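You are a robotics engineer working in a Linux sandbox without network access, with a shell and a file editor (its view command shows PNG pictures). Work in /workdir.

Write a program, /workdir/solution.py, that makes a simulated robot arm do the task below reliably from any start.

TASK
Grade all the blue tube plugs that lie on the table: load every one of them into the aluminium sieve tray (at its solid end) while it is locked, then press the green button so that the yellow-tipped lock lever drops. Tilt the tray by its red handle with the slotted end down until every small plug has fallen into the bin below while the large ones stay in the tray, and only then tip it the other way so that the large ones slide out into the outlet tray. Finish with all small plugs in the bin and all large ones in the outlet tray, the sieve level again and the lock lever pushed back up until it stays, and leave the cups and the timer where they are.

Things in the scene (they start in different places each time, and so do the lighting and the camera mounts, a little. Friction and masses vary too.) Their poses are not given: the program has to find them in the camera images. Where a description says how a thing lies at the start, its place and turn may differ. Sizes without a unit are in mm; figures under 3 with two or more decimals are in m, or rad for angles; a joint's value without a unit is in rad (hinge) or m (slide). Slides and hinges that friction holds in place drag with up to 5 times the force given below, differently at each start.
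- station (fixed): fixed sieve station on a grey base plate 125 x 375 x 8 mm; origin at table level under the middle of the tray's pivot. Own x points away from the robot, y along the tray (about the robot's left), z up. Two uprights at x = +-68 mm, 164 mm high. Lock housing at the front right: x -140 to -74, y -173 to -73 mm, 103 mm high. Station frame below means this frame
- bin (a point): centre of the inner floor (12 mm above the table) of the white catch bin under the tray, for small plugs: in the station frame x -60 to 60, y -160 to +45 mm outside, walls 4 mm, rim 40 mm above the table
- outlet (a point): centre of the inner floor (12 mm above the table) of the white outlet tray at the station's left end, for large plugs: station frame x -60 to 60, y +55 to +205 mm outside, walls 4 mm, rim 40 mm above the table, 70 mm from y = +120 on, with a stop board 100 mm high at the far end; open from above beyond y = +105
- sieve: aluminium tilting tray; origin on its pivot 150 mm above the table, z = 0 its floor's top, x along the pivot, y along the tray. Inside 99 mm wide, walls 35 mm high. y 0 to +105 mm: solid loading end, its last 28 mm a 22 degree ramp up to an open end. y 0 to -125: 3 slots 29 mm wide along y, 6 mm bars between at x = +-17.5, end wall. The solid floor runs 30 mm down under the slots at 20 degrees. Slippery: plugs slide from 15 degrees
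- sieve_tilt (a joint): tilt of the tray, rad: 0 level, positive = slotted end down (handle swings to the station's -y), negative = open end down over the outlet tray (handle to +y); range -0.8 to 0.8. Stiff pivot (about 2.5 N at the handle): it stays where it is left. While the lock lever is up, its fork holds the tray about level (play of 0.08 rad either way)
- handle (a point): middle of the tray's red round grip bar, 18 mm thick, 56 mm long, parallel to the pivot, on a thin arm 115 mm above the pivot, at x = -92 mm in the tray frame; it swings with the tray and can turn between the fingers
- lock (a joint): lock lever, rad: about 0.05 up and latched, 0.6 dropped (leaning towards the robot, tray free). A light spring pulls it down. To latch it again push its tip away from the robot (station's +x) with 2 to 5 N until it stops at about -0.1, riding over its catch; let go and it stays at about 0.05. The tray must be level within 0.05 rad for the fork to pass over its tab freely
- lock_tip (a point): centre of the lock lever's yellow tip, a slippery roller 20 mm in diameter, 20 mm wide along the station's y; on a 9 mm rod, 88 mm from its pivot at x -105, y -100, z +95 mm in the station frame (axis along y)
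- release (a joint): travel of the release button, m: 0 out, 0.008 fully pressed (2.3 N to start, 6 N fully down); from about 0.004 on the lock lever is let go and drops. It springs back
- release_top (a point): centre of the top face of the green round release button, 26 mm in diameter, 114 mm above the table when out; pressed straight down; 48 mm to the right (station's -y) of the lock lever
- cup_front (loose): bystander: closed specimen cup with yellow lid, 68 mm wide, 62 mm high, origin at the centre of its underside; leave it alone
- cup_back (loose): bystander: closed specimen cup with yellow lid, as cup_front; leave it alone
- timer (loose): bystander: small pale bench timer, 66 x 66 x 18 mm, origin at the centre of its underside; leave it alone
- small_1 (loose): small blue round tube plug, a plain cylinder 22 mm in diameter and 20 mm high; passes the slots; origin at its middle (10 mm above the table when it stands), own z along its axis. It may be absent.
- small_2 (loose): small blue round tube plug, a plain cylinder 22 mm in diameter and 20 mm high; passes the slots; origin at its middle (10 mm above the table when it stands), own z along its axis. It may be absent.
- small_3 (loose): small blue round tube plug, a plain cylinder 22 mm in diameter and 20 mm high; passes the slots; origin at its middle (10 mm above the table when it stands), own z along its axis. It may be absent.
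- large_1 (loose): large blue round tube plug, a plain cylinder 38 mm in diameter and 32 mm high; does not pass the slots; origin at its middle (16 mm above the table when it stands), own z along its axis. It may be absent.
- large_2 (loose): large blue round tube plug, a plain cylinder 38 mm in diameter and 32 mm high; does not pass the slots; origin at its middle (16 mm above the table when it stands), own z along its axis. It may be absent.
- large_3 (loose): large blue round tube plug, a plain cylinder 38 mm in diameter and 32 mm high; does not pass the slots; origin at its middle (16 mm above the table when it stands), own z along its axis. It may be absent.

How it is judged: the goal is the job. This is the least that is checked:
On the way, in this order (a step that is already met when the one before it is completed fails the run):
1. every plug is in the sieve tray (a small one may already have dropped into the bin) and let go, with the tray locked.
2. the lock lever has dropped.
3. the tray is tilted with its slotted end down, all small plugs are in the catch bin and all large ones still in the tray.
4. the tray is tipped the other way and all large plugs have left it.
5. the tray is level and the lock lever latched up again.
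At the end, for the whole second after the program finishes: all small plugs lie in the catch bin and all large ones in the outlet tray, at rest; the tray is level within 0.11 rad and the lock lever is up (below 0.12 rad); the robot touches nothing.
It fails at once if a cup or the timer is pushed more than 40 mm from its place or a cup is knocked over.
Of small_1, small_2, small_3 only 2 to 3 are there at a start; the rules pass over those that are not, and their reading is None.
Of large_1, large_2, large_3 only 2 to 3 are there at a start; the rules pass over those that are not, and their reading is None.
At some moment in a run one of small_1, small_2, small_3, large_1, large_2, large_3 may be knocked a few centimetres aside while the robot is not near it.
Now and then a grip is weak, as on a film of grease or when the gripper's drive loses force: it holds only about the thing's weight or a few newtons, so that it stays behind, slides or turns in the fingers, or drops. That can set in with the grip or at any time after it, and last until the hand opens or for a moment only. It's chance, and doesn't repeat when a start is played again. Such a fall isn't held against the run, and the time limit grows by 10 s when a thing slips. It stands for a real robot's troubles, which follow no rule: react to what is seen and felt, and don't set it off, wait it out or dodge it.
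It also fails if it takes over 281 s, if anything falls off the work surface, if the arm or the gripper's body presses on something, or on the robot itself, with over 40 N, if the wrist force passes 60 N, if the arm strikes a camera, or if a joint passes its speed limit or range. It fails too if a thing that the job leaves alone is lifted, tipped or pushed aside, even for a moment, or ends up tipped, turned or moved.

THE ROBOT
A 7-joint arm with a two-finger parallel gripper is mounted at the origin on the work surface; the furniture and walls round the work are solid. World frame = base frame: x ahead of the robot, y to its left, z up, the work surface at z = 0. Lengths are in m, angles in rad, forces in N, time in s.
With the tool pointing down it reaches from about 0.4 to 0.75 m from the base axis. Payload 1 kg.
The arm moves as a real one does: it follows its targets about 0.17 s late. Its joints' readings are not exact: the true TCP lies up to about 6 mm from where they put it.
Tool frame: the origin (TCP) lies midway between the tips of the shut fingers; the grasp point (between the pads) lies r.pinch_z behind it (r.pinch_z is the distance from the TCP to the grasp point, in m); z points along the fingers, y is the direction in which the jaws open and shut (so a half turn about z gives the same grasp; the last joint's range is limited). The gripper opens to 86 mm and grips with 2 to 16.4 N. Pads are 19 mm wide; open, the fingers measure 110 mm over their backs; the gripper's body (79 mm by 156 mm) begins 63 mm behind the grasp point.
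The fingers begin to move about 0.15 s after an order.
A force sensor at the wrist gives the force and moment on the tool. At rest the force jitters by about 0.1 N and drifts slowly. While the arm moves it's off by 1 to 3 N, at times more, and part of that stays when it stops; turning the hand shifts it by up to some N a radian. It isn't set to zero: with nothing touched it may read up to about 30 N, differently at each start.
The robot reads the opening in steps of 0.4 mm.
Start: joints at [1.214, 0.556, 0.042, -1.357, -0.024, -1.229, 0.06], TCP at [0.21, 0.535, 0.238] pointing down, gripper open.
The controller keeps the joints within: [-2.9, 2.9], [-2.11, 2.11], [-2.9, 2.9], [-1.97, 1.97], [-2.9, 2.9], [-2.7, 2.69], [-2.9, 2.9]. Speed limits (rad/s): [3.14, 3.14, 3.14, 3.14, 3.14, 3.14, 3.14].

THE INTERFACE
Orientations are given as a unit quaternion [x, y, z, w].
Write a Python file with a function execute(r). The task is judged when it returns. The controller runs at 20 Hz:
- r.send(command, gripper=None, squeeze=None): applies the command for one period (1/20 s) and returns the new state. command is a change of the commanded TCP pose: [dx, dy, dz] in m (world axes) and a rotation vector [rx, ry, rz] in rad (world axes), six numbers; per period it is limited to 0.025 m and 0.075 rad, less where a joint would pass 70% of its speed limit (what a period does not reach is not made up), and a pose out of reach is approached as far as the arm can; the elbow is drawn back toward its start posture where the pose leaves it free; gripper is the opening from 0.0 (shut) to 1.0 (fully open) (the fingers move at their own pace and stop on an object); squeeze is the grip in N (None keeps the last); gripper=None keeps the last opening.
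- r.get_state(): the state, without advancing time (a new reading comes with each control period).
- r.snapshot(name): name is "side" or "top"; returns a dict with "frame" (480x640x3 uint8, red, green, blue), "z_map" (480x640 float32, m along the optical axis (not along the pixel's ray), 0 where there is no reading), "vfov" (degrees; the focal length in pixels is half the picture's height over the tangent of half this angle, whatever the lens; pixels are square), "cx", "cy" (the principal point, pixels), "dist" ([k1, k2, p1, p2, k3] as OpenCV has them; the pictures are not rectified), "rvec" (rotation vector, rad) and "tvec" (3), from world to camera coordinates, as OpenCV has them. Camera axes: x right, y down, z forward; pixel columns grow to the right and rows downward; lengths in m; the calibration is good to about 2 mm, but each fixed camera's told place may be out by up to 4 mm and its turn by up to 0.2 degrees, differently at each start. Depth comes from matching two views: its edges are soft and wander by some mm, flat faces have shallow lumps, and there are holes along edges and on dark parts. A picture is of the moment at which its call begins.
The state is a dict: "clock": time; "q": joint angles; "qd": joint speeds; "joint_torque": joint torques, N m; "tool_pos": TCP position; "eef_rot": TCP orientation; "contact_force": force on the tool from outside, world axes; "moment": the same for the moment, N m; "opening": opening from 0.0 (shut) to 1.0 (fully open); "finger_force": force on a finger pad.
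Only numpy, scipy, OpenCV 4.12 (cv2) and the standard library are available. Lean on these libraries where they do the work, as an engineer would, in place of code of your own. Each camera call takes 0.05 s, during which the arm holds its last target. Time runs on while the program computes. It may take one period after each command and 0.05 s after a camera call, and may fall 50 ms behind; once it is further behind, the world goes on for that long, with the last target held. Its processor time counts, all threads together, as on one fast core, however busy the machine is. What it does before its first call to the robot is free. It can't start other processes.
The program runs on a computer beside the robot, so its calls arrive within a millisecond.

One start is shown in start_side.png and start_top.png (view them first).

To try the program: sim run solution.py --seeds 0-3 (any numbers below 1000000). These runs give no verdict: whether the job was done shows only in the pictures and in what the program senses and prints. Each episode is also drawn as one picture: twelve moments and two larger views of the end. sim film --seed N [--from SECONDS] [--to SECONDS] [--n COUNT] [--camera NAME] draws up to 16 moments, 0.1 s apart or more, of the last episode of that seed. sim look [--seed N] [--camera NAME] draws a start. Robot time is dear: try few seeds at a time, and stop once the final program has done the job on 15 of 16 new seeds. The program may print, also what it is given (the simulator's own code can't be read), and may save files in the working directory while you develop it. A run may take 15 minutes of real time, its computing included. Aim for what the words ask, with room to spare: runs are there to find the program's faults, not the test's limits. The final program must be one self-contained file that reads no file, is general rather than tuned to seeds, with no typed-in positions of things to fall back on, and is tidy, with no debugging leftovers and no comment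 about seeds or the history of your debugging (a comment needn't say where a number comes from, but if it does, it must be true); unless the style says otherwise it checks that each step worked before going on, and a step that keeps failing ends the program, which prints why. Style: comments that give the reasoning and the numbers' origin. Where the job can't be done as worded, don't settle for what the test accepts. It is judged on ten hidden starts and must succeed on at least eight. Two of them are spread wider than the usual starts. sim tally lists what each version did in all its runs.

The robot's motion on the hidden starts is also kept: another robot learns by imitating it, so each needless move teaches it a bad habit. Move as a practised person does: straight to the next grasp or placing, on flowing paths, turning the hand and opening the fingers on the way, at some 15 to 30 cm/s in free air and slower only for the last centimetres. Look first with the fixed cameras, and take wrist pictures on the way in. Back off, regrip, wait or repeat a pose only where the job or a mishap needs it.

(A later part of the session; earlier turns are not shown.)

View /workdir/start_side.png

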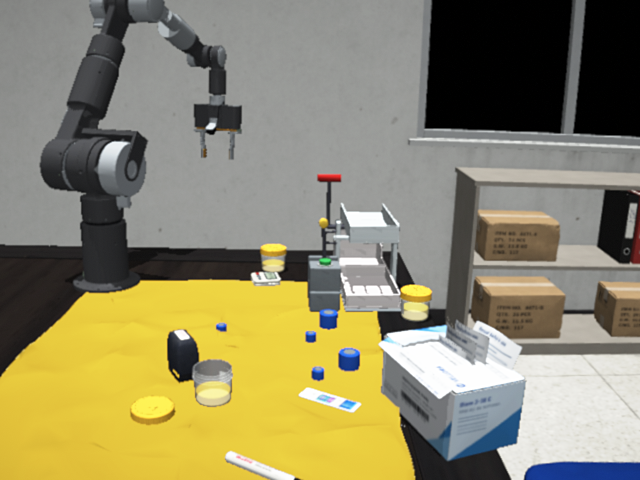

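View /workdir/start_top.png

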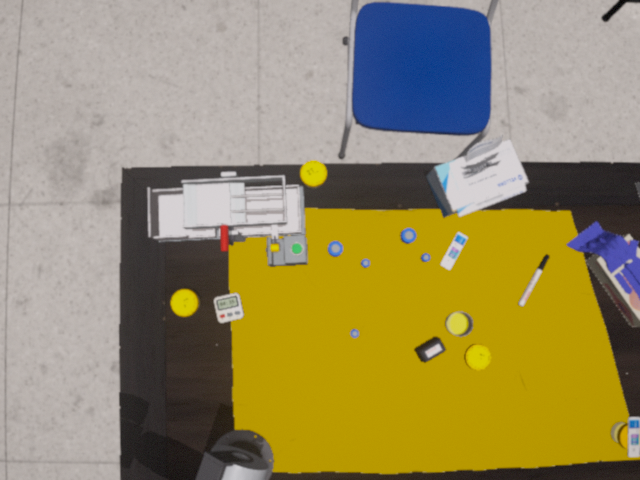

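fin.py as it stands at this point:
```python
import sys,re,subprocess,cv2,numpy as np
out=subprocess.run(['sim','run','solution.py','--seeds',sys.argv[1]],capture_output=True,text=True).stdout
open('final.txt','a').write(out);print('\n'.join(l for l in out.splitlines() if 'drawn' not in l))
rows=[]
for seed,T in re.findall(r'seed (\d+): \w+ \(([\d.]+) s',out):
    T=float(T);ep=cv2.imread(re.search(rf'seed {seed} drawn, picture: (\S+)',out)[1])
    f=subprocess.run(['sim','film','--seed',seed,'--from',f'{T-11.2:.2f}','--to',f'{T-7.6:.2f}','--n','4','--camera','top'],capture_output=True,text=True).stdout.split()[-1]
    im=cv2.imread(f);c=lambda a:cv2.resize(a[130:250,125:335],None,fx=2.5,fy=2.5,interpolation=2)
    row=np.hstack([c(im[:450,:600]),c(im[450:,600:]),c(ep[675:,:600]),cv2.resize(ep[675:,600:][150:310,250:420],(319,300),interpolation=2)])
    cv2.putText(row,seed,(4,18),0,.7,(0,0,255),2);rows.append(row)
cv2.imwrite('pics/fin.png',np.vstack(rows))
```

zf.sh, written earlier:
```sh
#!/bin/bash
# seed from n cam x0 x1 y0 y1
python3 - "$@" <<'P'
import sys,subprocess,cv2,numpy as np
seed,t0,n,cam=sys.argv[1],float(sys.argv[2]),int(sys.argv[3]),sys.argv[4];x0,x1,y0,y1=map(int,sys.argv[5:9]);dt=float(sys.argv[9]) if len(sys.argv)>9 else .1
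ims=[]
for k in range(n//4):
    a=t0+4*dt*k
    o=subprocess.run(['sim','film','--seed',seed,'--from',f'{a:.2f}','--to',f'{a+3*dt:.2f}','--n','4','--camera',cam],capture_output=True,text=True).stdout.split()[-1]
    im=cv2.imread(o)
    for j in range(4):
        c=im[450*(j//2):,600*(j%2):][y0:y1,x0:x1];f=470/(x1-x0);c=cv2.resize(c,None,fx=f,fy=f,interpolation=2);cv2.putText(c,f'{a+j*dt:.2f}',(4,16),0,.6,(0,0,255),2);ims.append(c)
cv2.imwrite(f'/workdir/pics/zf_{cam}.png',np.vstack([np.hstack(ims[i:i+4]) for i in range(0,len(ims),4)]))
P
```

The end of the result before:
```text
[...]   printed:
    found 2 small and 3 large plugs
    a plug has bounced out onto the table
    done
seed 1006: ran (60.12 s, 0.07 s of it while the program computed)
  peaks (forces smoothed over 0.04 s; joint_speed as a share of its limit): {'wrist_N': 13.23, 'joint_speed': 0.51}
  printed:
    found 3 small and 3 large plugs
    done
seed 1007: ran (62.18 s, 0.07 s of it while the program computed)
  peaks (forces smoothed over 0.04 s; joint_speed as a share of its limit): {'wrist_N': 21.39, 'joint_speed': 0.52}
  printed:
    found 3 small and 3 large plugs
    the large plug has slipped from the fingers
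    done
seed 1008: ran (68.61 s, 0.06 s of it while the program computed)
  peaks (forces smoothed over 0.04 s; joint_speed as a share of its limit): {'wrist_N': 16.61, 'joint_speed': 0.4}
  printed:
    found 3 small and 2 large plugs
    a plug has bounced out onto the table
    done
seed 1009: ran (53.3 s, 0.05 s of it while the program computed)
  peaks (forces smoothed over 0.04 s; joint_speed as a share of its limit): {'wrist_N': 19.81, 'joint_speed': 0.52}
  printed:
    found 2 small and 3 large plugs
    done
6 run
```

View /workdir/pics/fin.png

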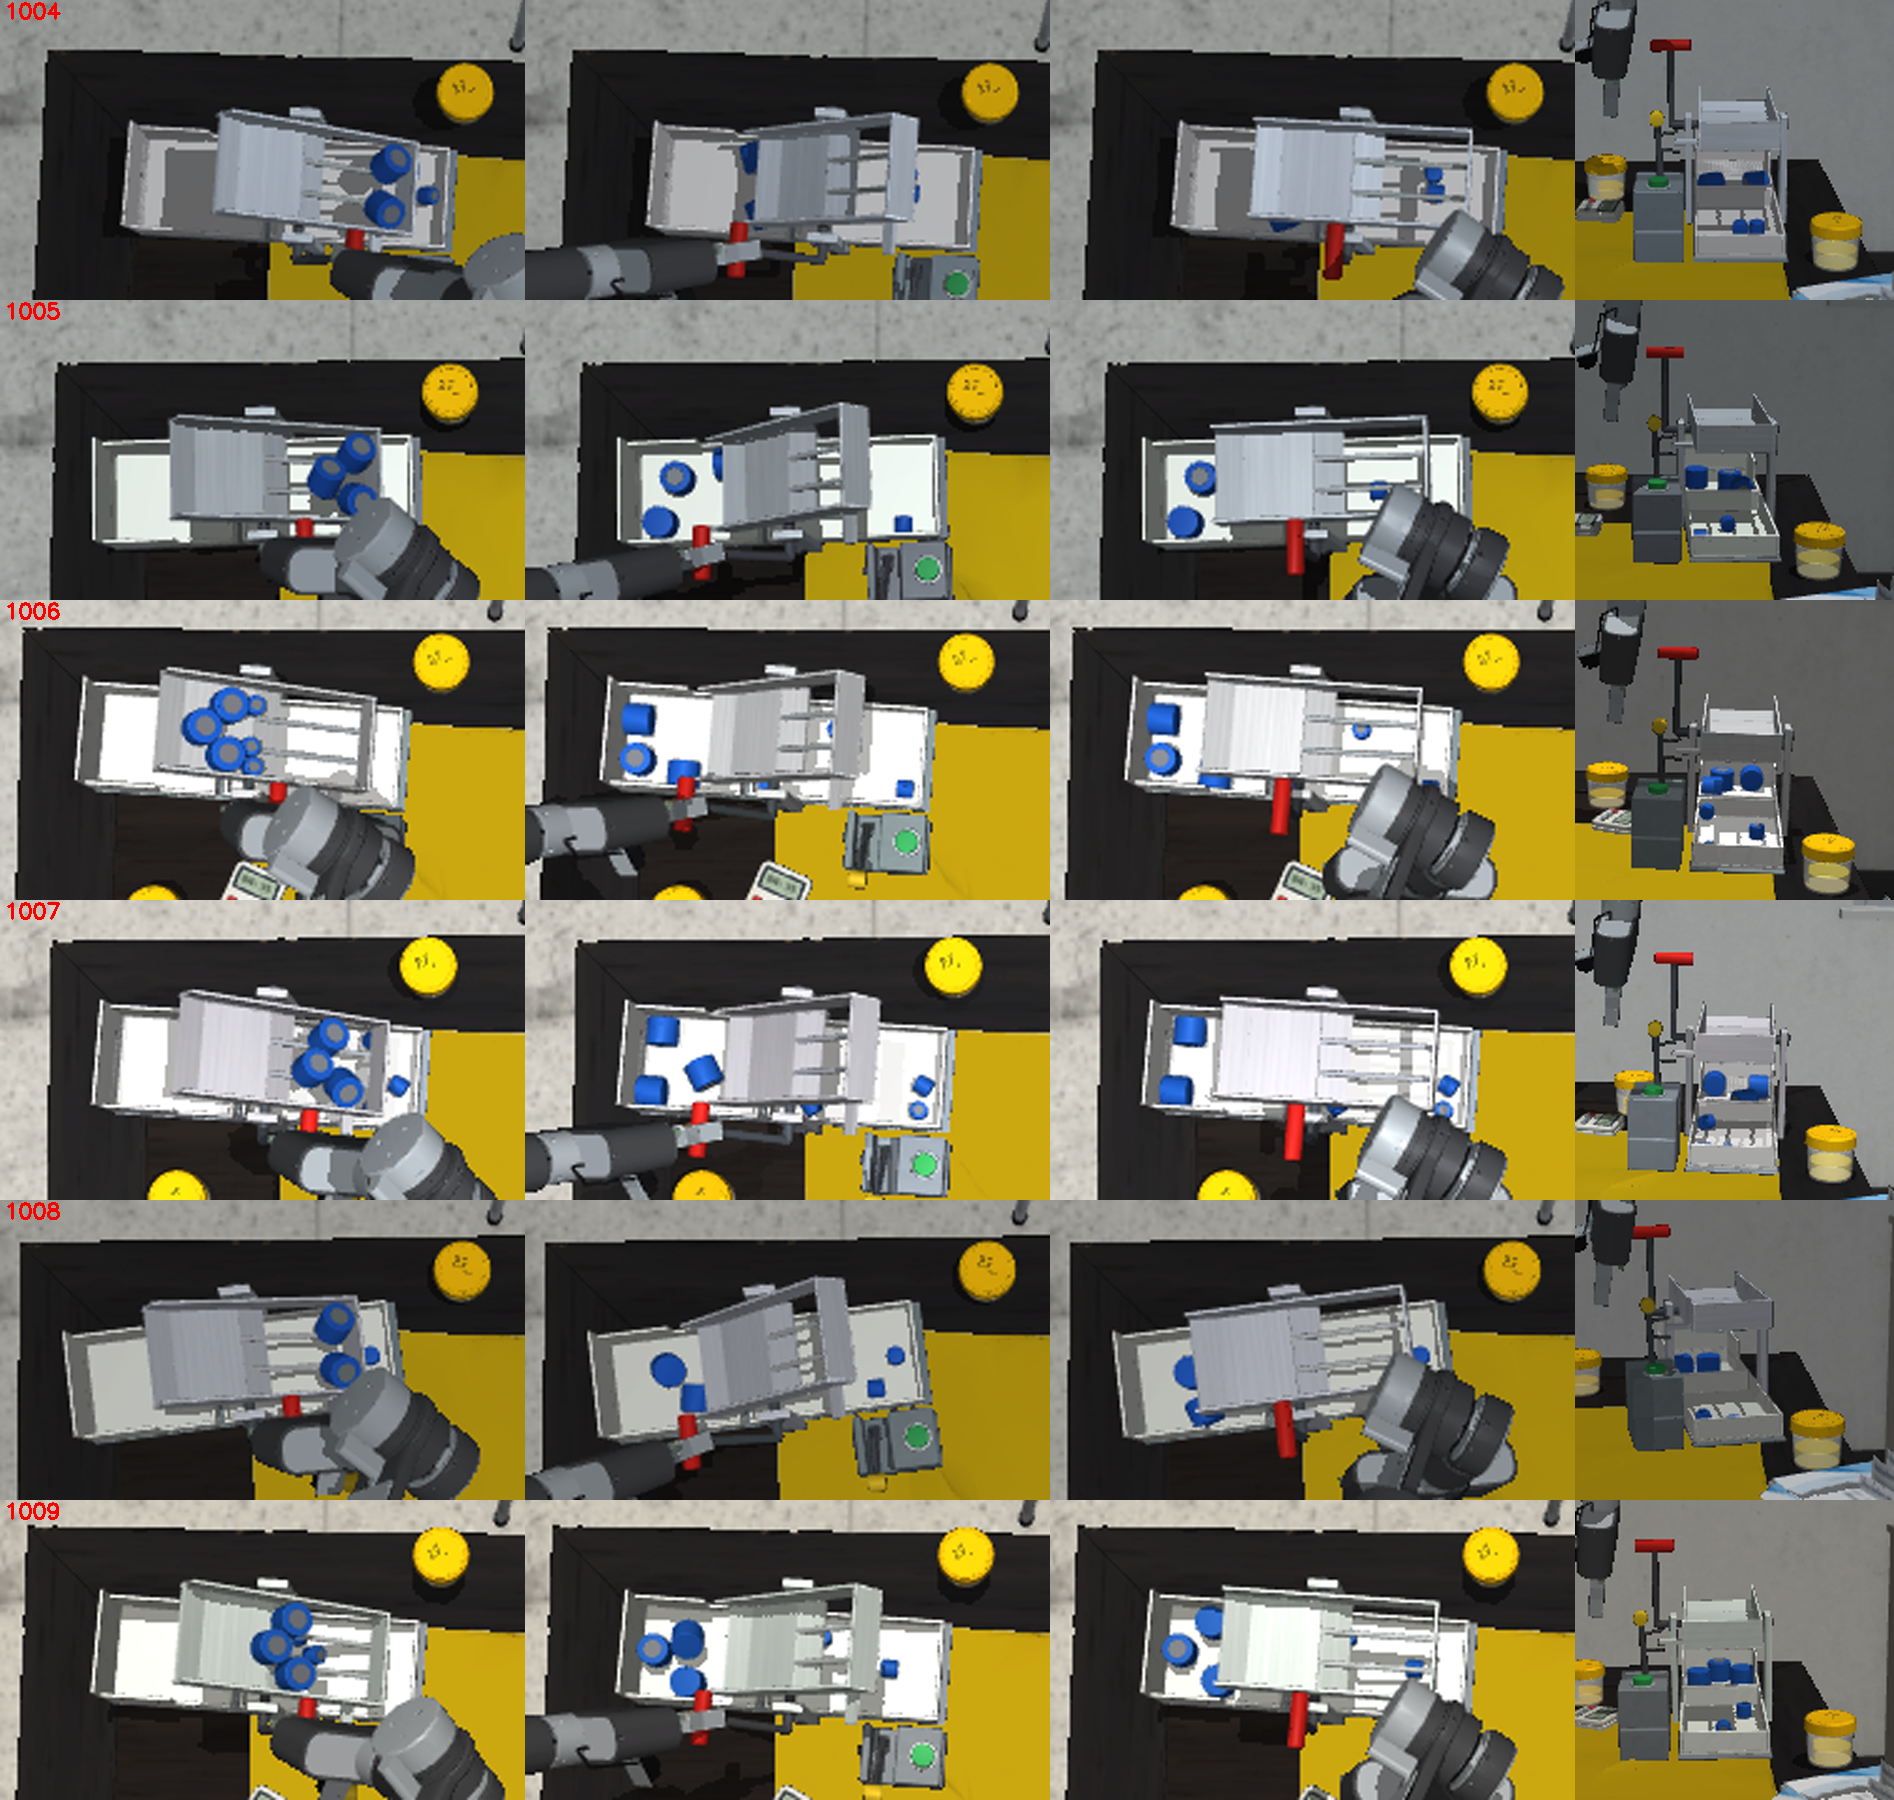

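```bash
cd /workdir && ./zf.sh 1008 59.5 8 top 170 320 140 240 0.9; cp pics/zf_top.png pics/a.png; python3 fin.py 1010-1015
```

View /workdir/pics/a.png

View /workdir/pics/fin.png

```text
seed 1010: ran (54.27 s, 0.07 s of it while the program computed)
  peaks (forces smoothed over 0.04 s; joint_speed as a share of its limit): {'wrist_N': 26.93, 'joint_speed': 0.4}
  printed:
    found 3 small and 2 large plugs
    done
seed 1011: ran (49.51 s, 0.06 s of it while the program computed)
  peaks (forces smoothed over 0.04 s; joint_speed as a share of its limit): {'wrist_N': 25.0, 'joint_speed': 0.5}
  printed:
    found 2 small and 2 large plugs
    the small plug has slipped from the fingers
    done
seed 1012: ran (79.08 s, 0.07 s of it while the program computed)
  peaks (forces smoothed over 0.04 s; joint_speed as a share of its limit): {'wrist_N': 21.95, 'joint_speed': 0.5}
  printed:
    found 3 small and 3 large plugs
    the large plug has slipped from the fingers
    a plug has bounced out onto the table
    done
seed 1013: ran (47.4 s, 0.05 s of it while the program computed)
  peaks (forces smoothed over 0.04 s; joint_speed as a share of its limit): {'wrist_N': 16.57, 'joint_speed': 0.45}
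  printed:
    found 2 small and 2 large plugs
    done
seed 1014: ran (46.65 s)
  peaks (forces smoothed over 0.04 s; joint_speed as a share of its limit): {'wrist_N': 28.84, 'joint_speed': 0.37}
  printed:
    found 2 small and 2 large plugs
    done
seed 1015: ran (56.55 s, 0.05 s of it while the program computed)
  peaks (forces smoothed over 0.04 s; joint_speed as a share of its limit): {'wrist_N': 24.98, 'joint_speed': 0.5}
  printed:
    found 3 small and 2 large plugs
    the large plug has slipped from the fingers
    done
6 run
```

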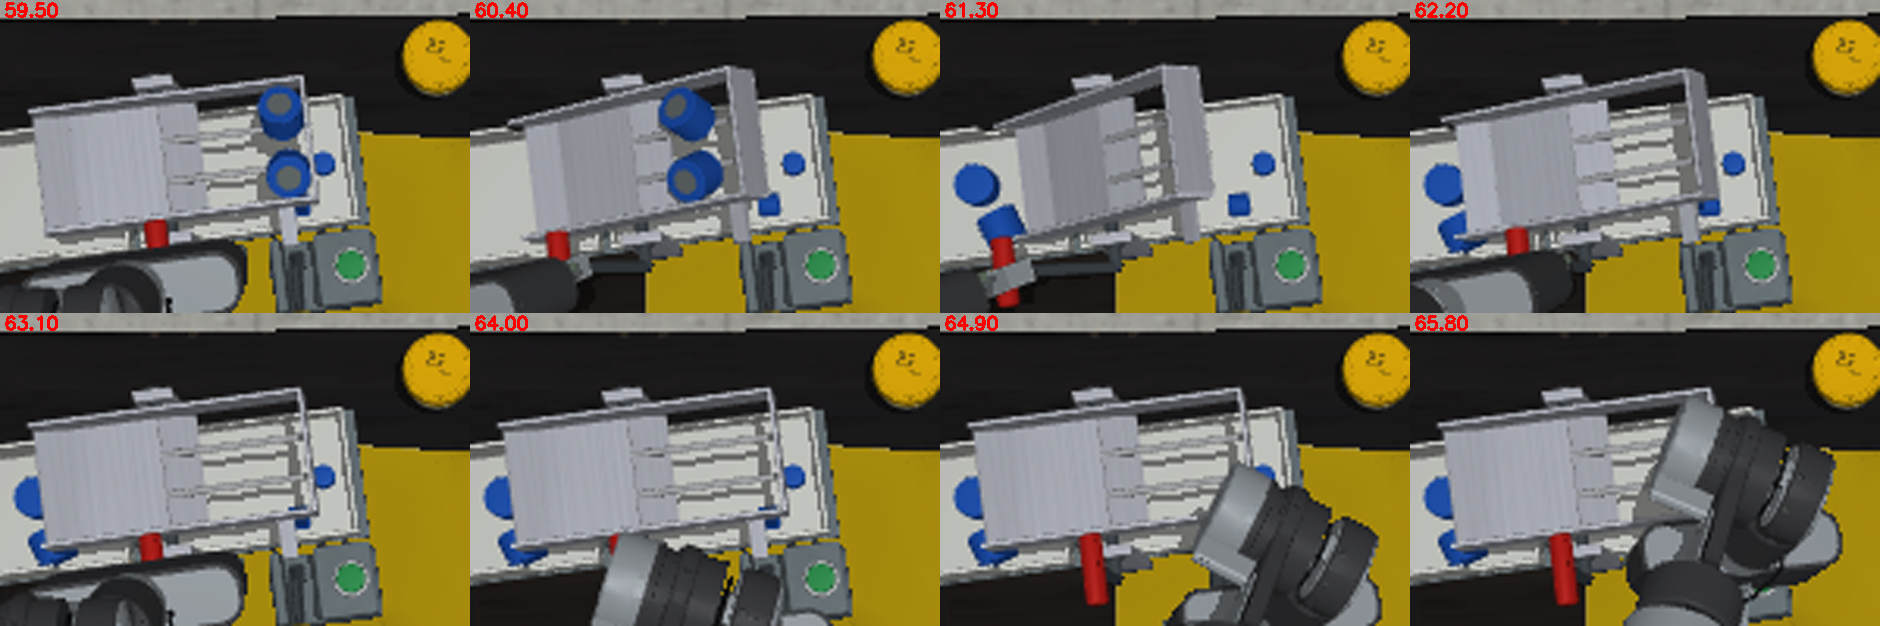

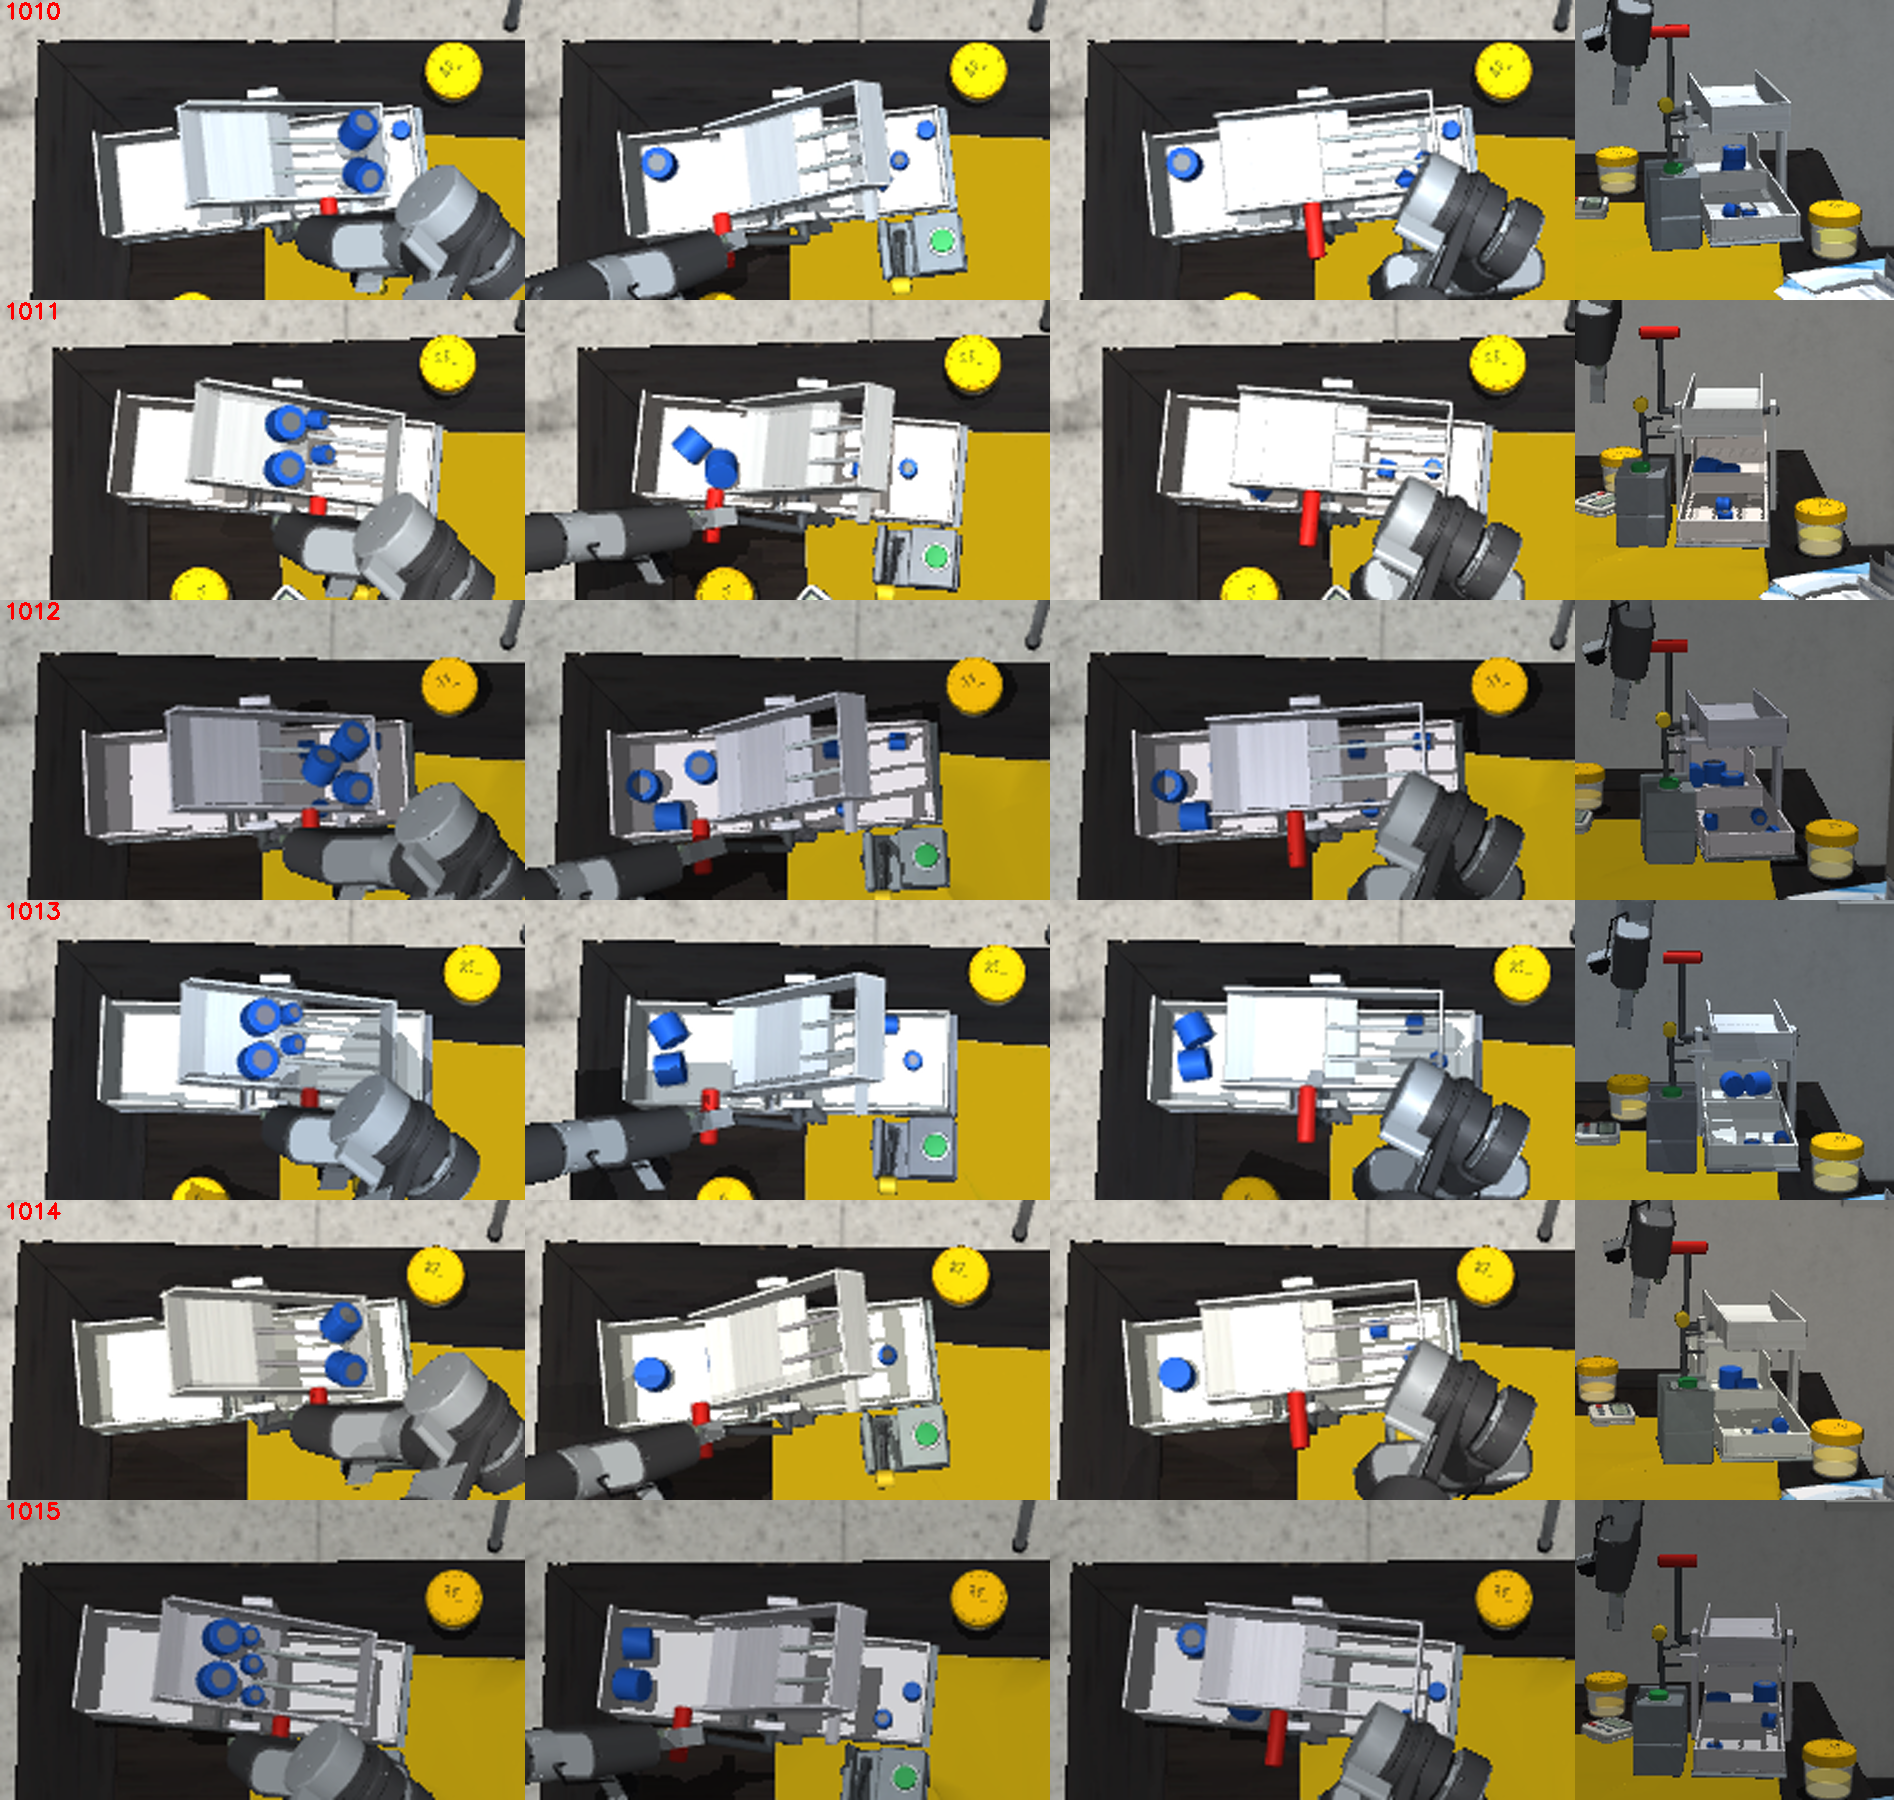

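```bash
cd /workdir && sim tally | tail -3; ./zf.sh 1008 39.6 16 side 280 420 170 320 0.15; cp pics/zf_side.png pics/a.png; ./zf.sh 1008 41 16 top 150 400 120 300 1.1; cp pics/zf_top.png pics/b.png; ./zf.sh 1010 46 8 side 290 410 175 305 0.3; cp $(grep -oP 'seed 1008 drawn, picture: \K\S+' final.txt) pics/c.png
```

View /workdir/pics/a.png

View /workdir/pics/b.png

View /workdir/pics/zf_side.png

```text
version 9, inj.py: 1 runs, on seeds 19; peak wrist force 21 N, highest fall 85 mm, largest shift of a thing to be left alone 0 mm
version 10, inj.py: 2 runs, on seeds 3,11; peak wrist force 27 N, highest fall 96 mm, largest shift of a thing to be left alone 0 mm
version 11, solution.py as it stands: 16 runs, on seeds 1000-1015; peak wrist force 29 N, highest fall 673 mm, largest shift of a thing to be left alone 6 mm
```

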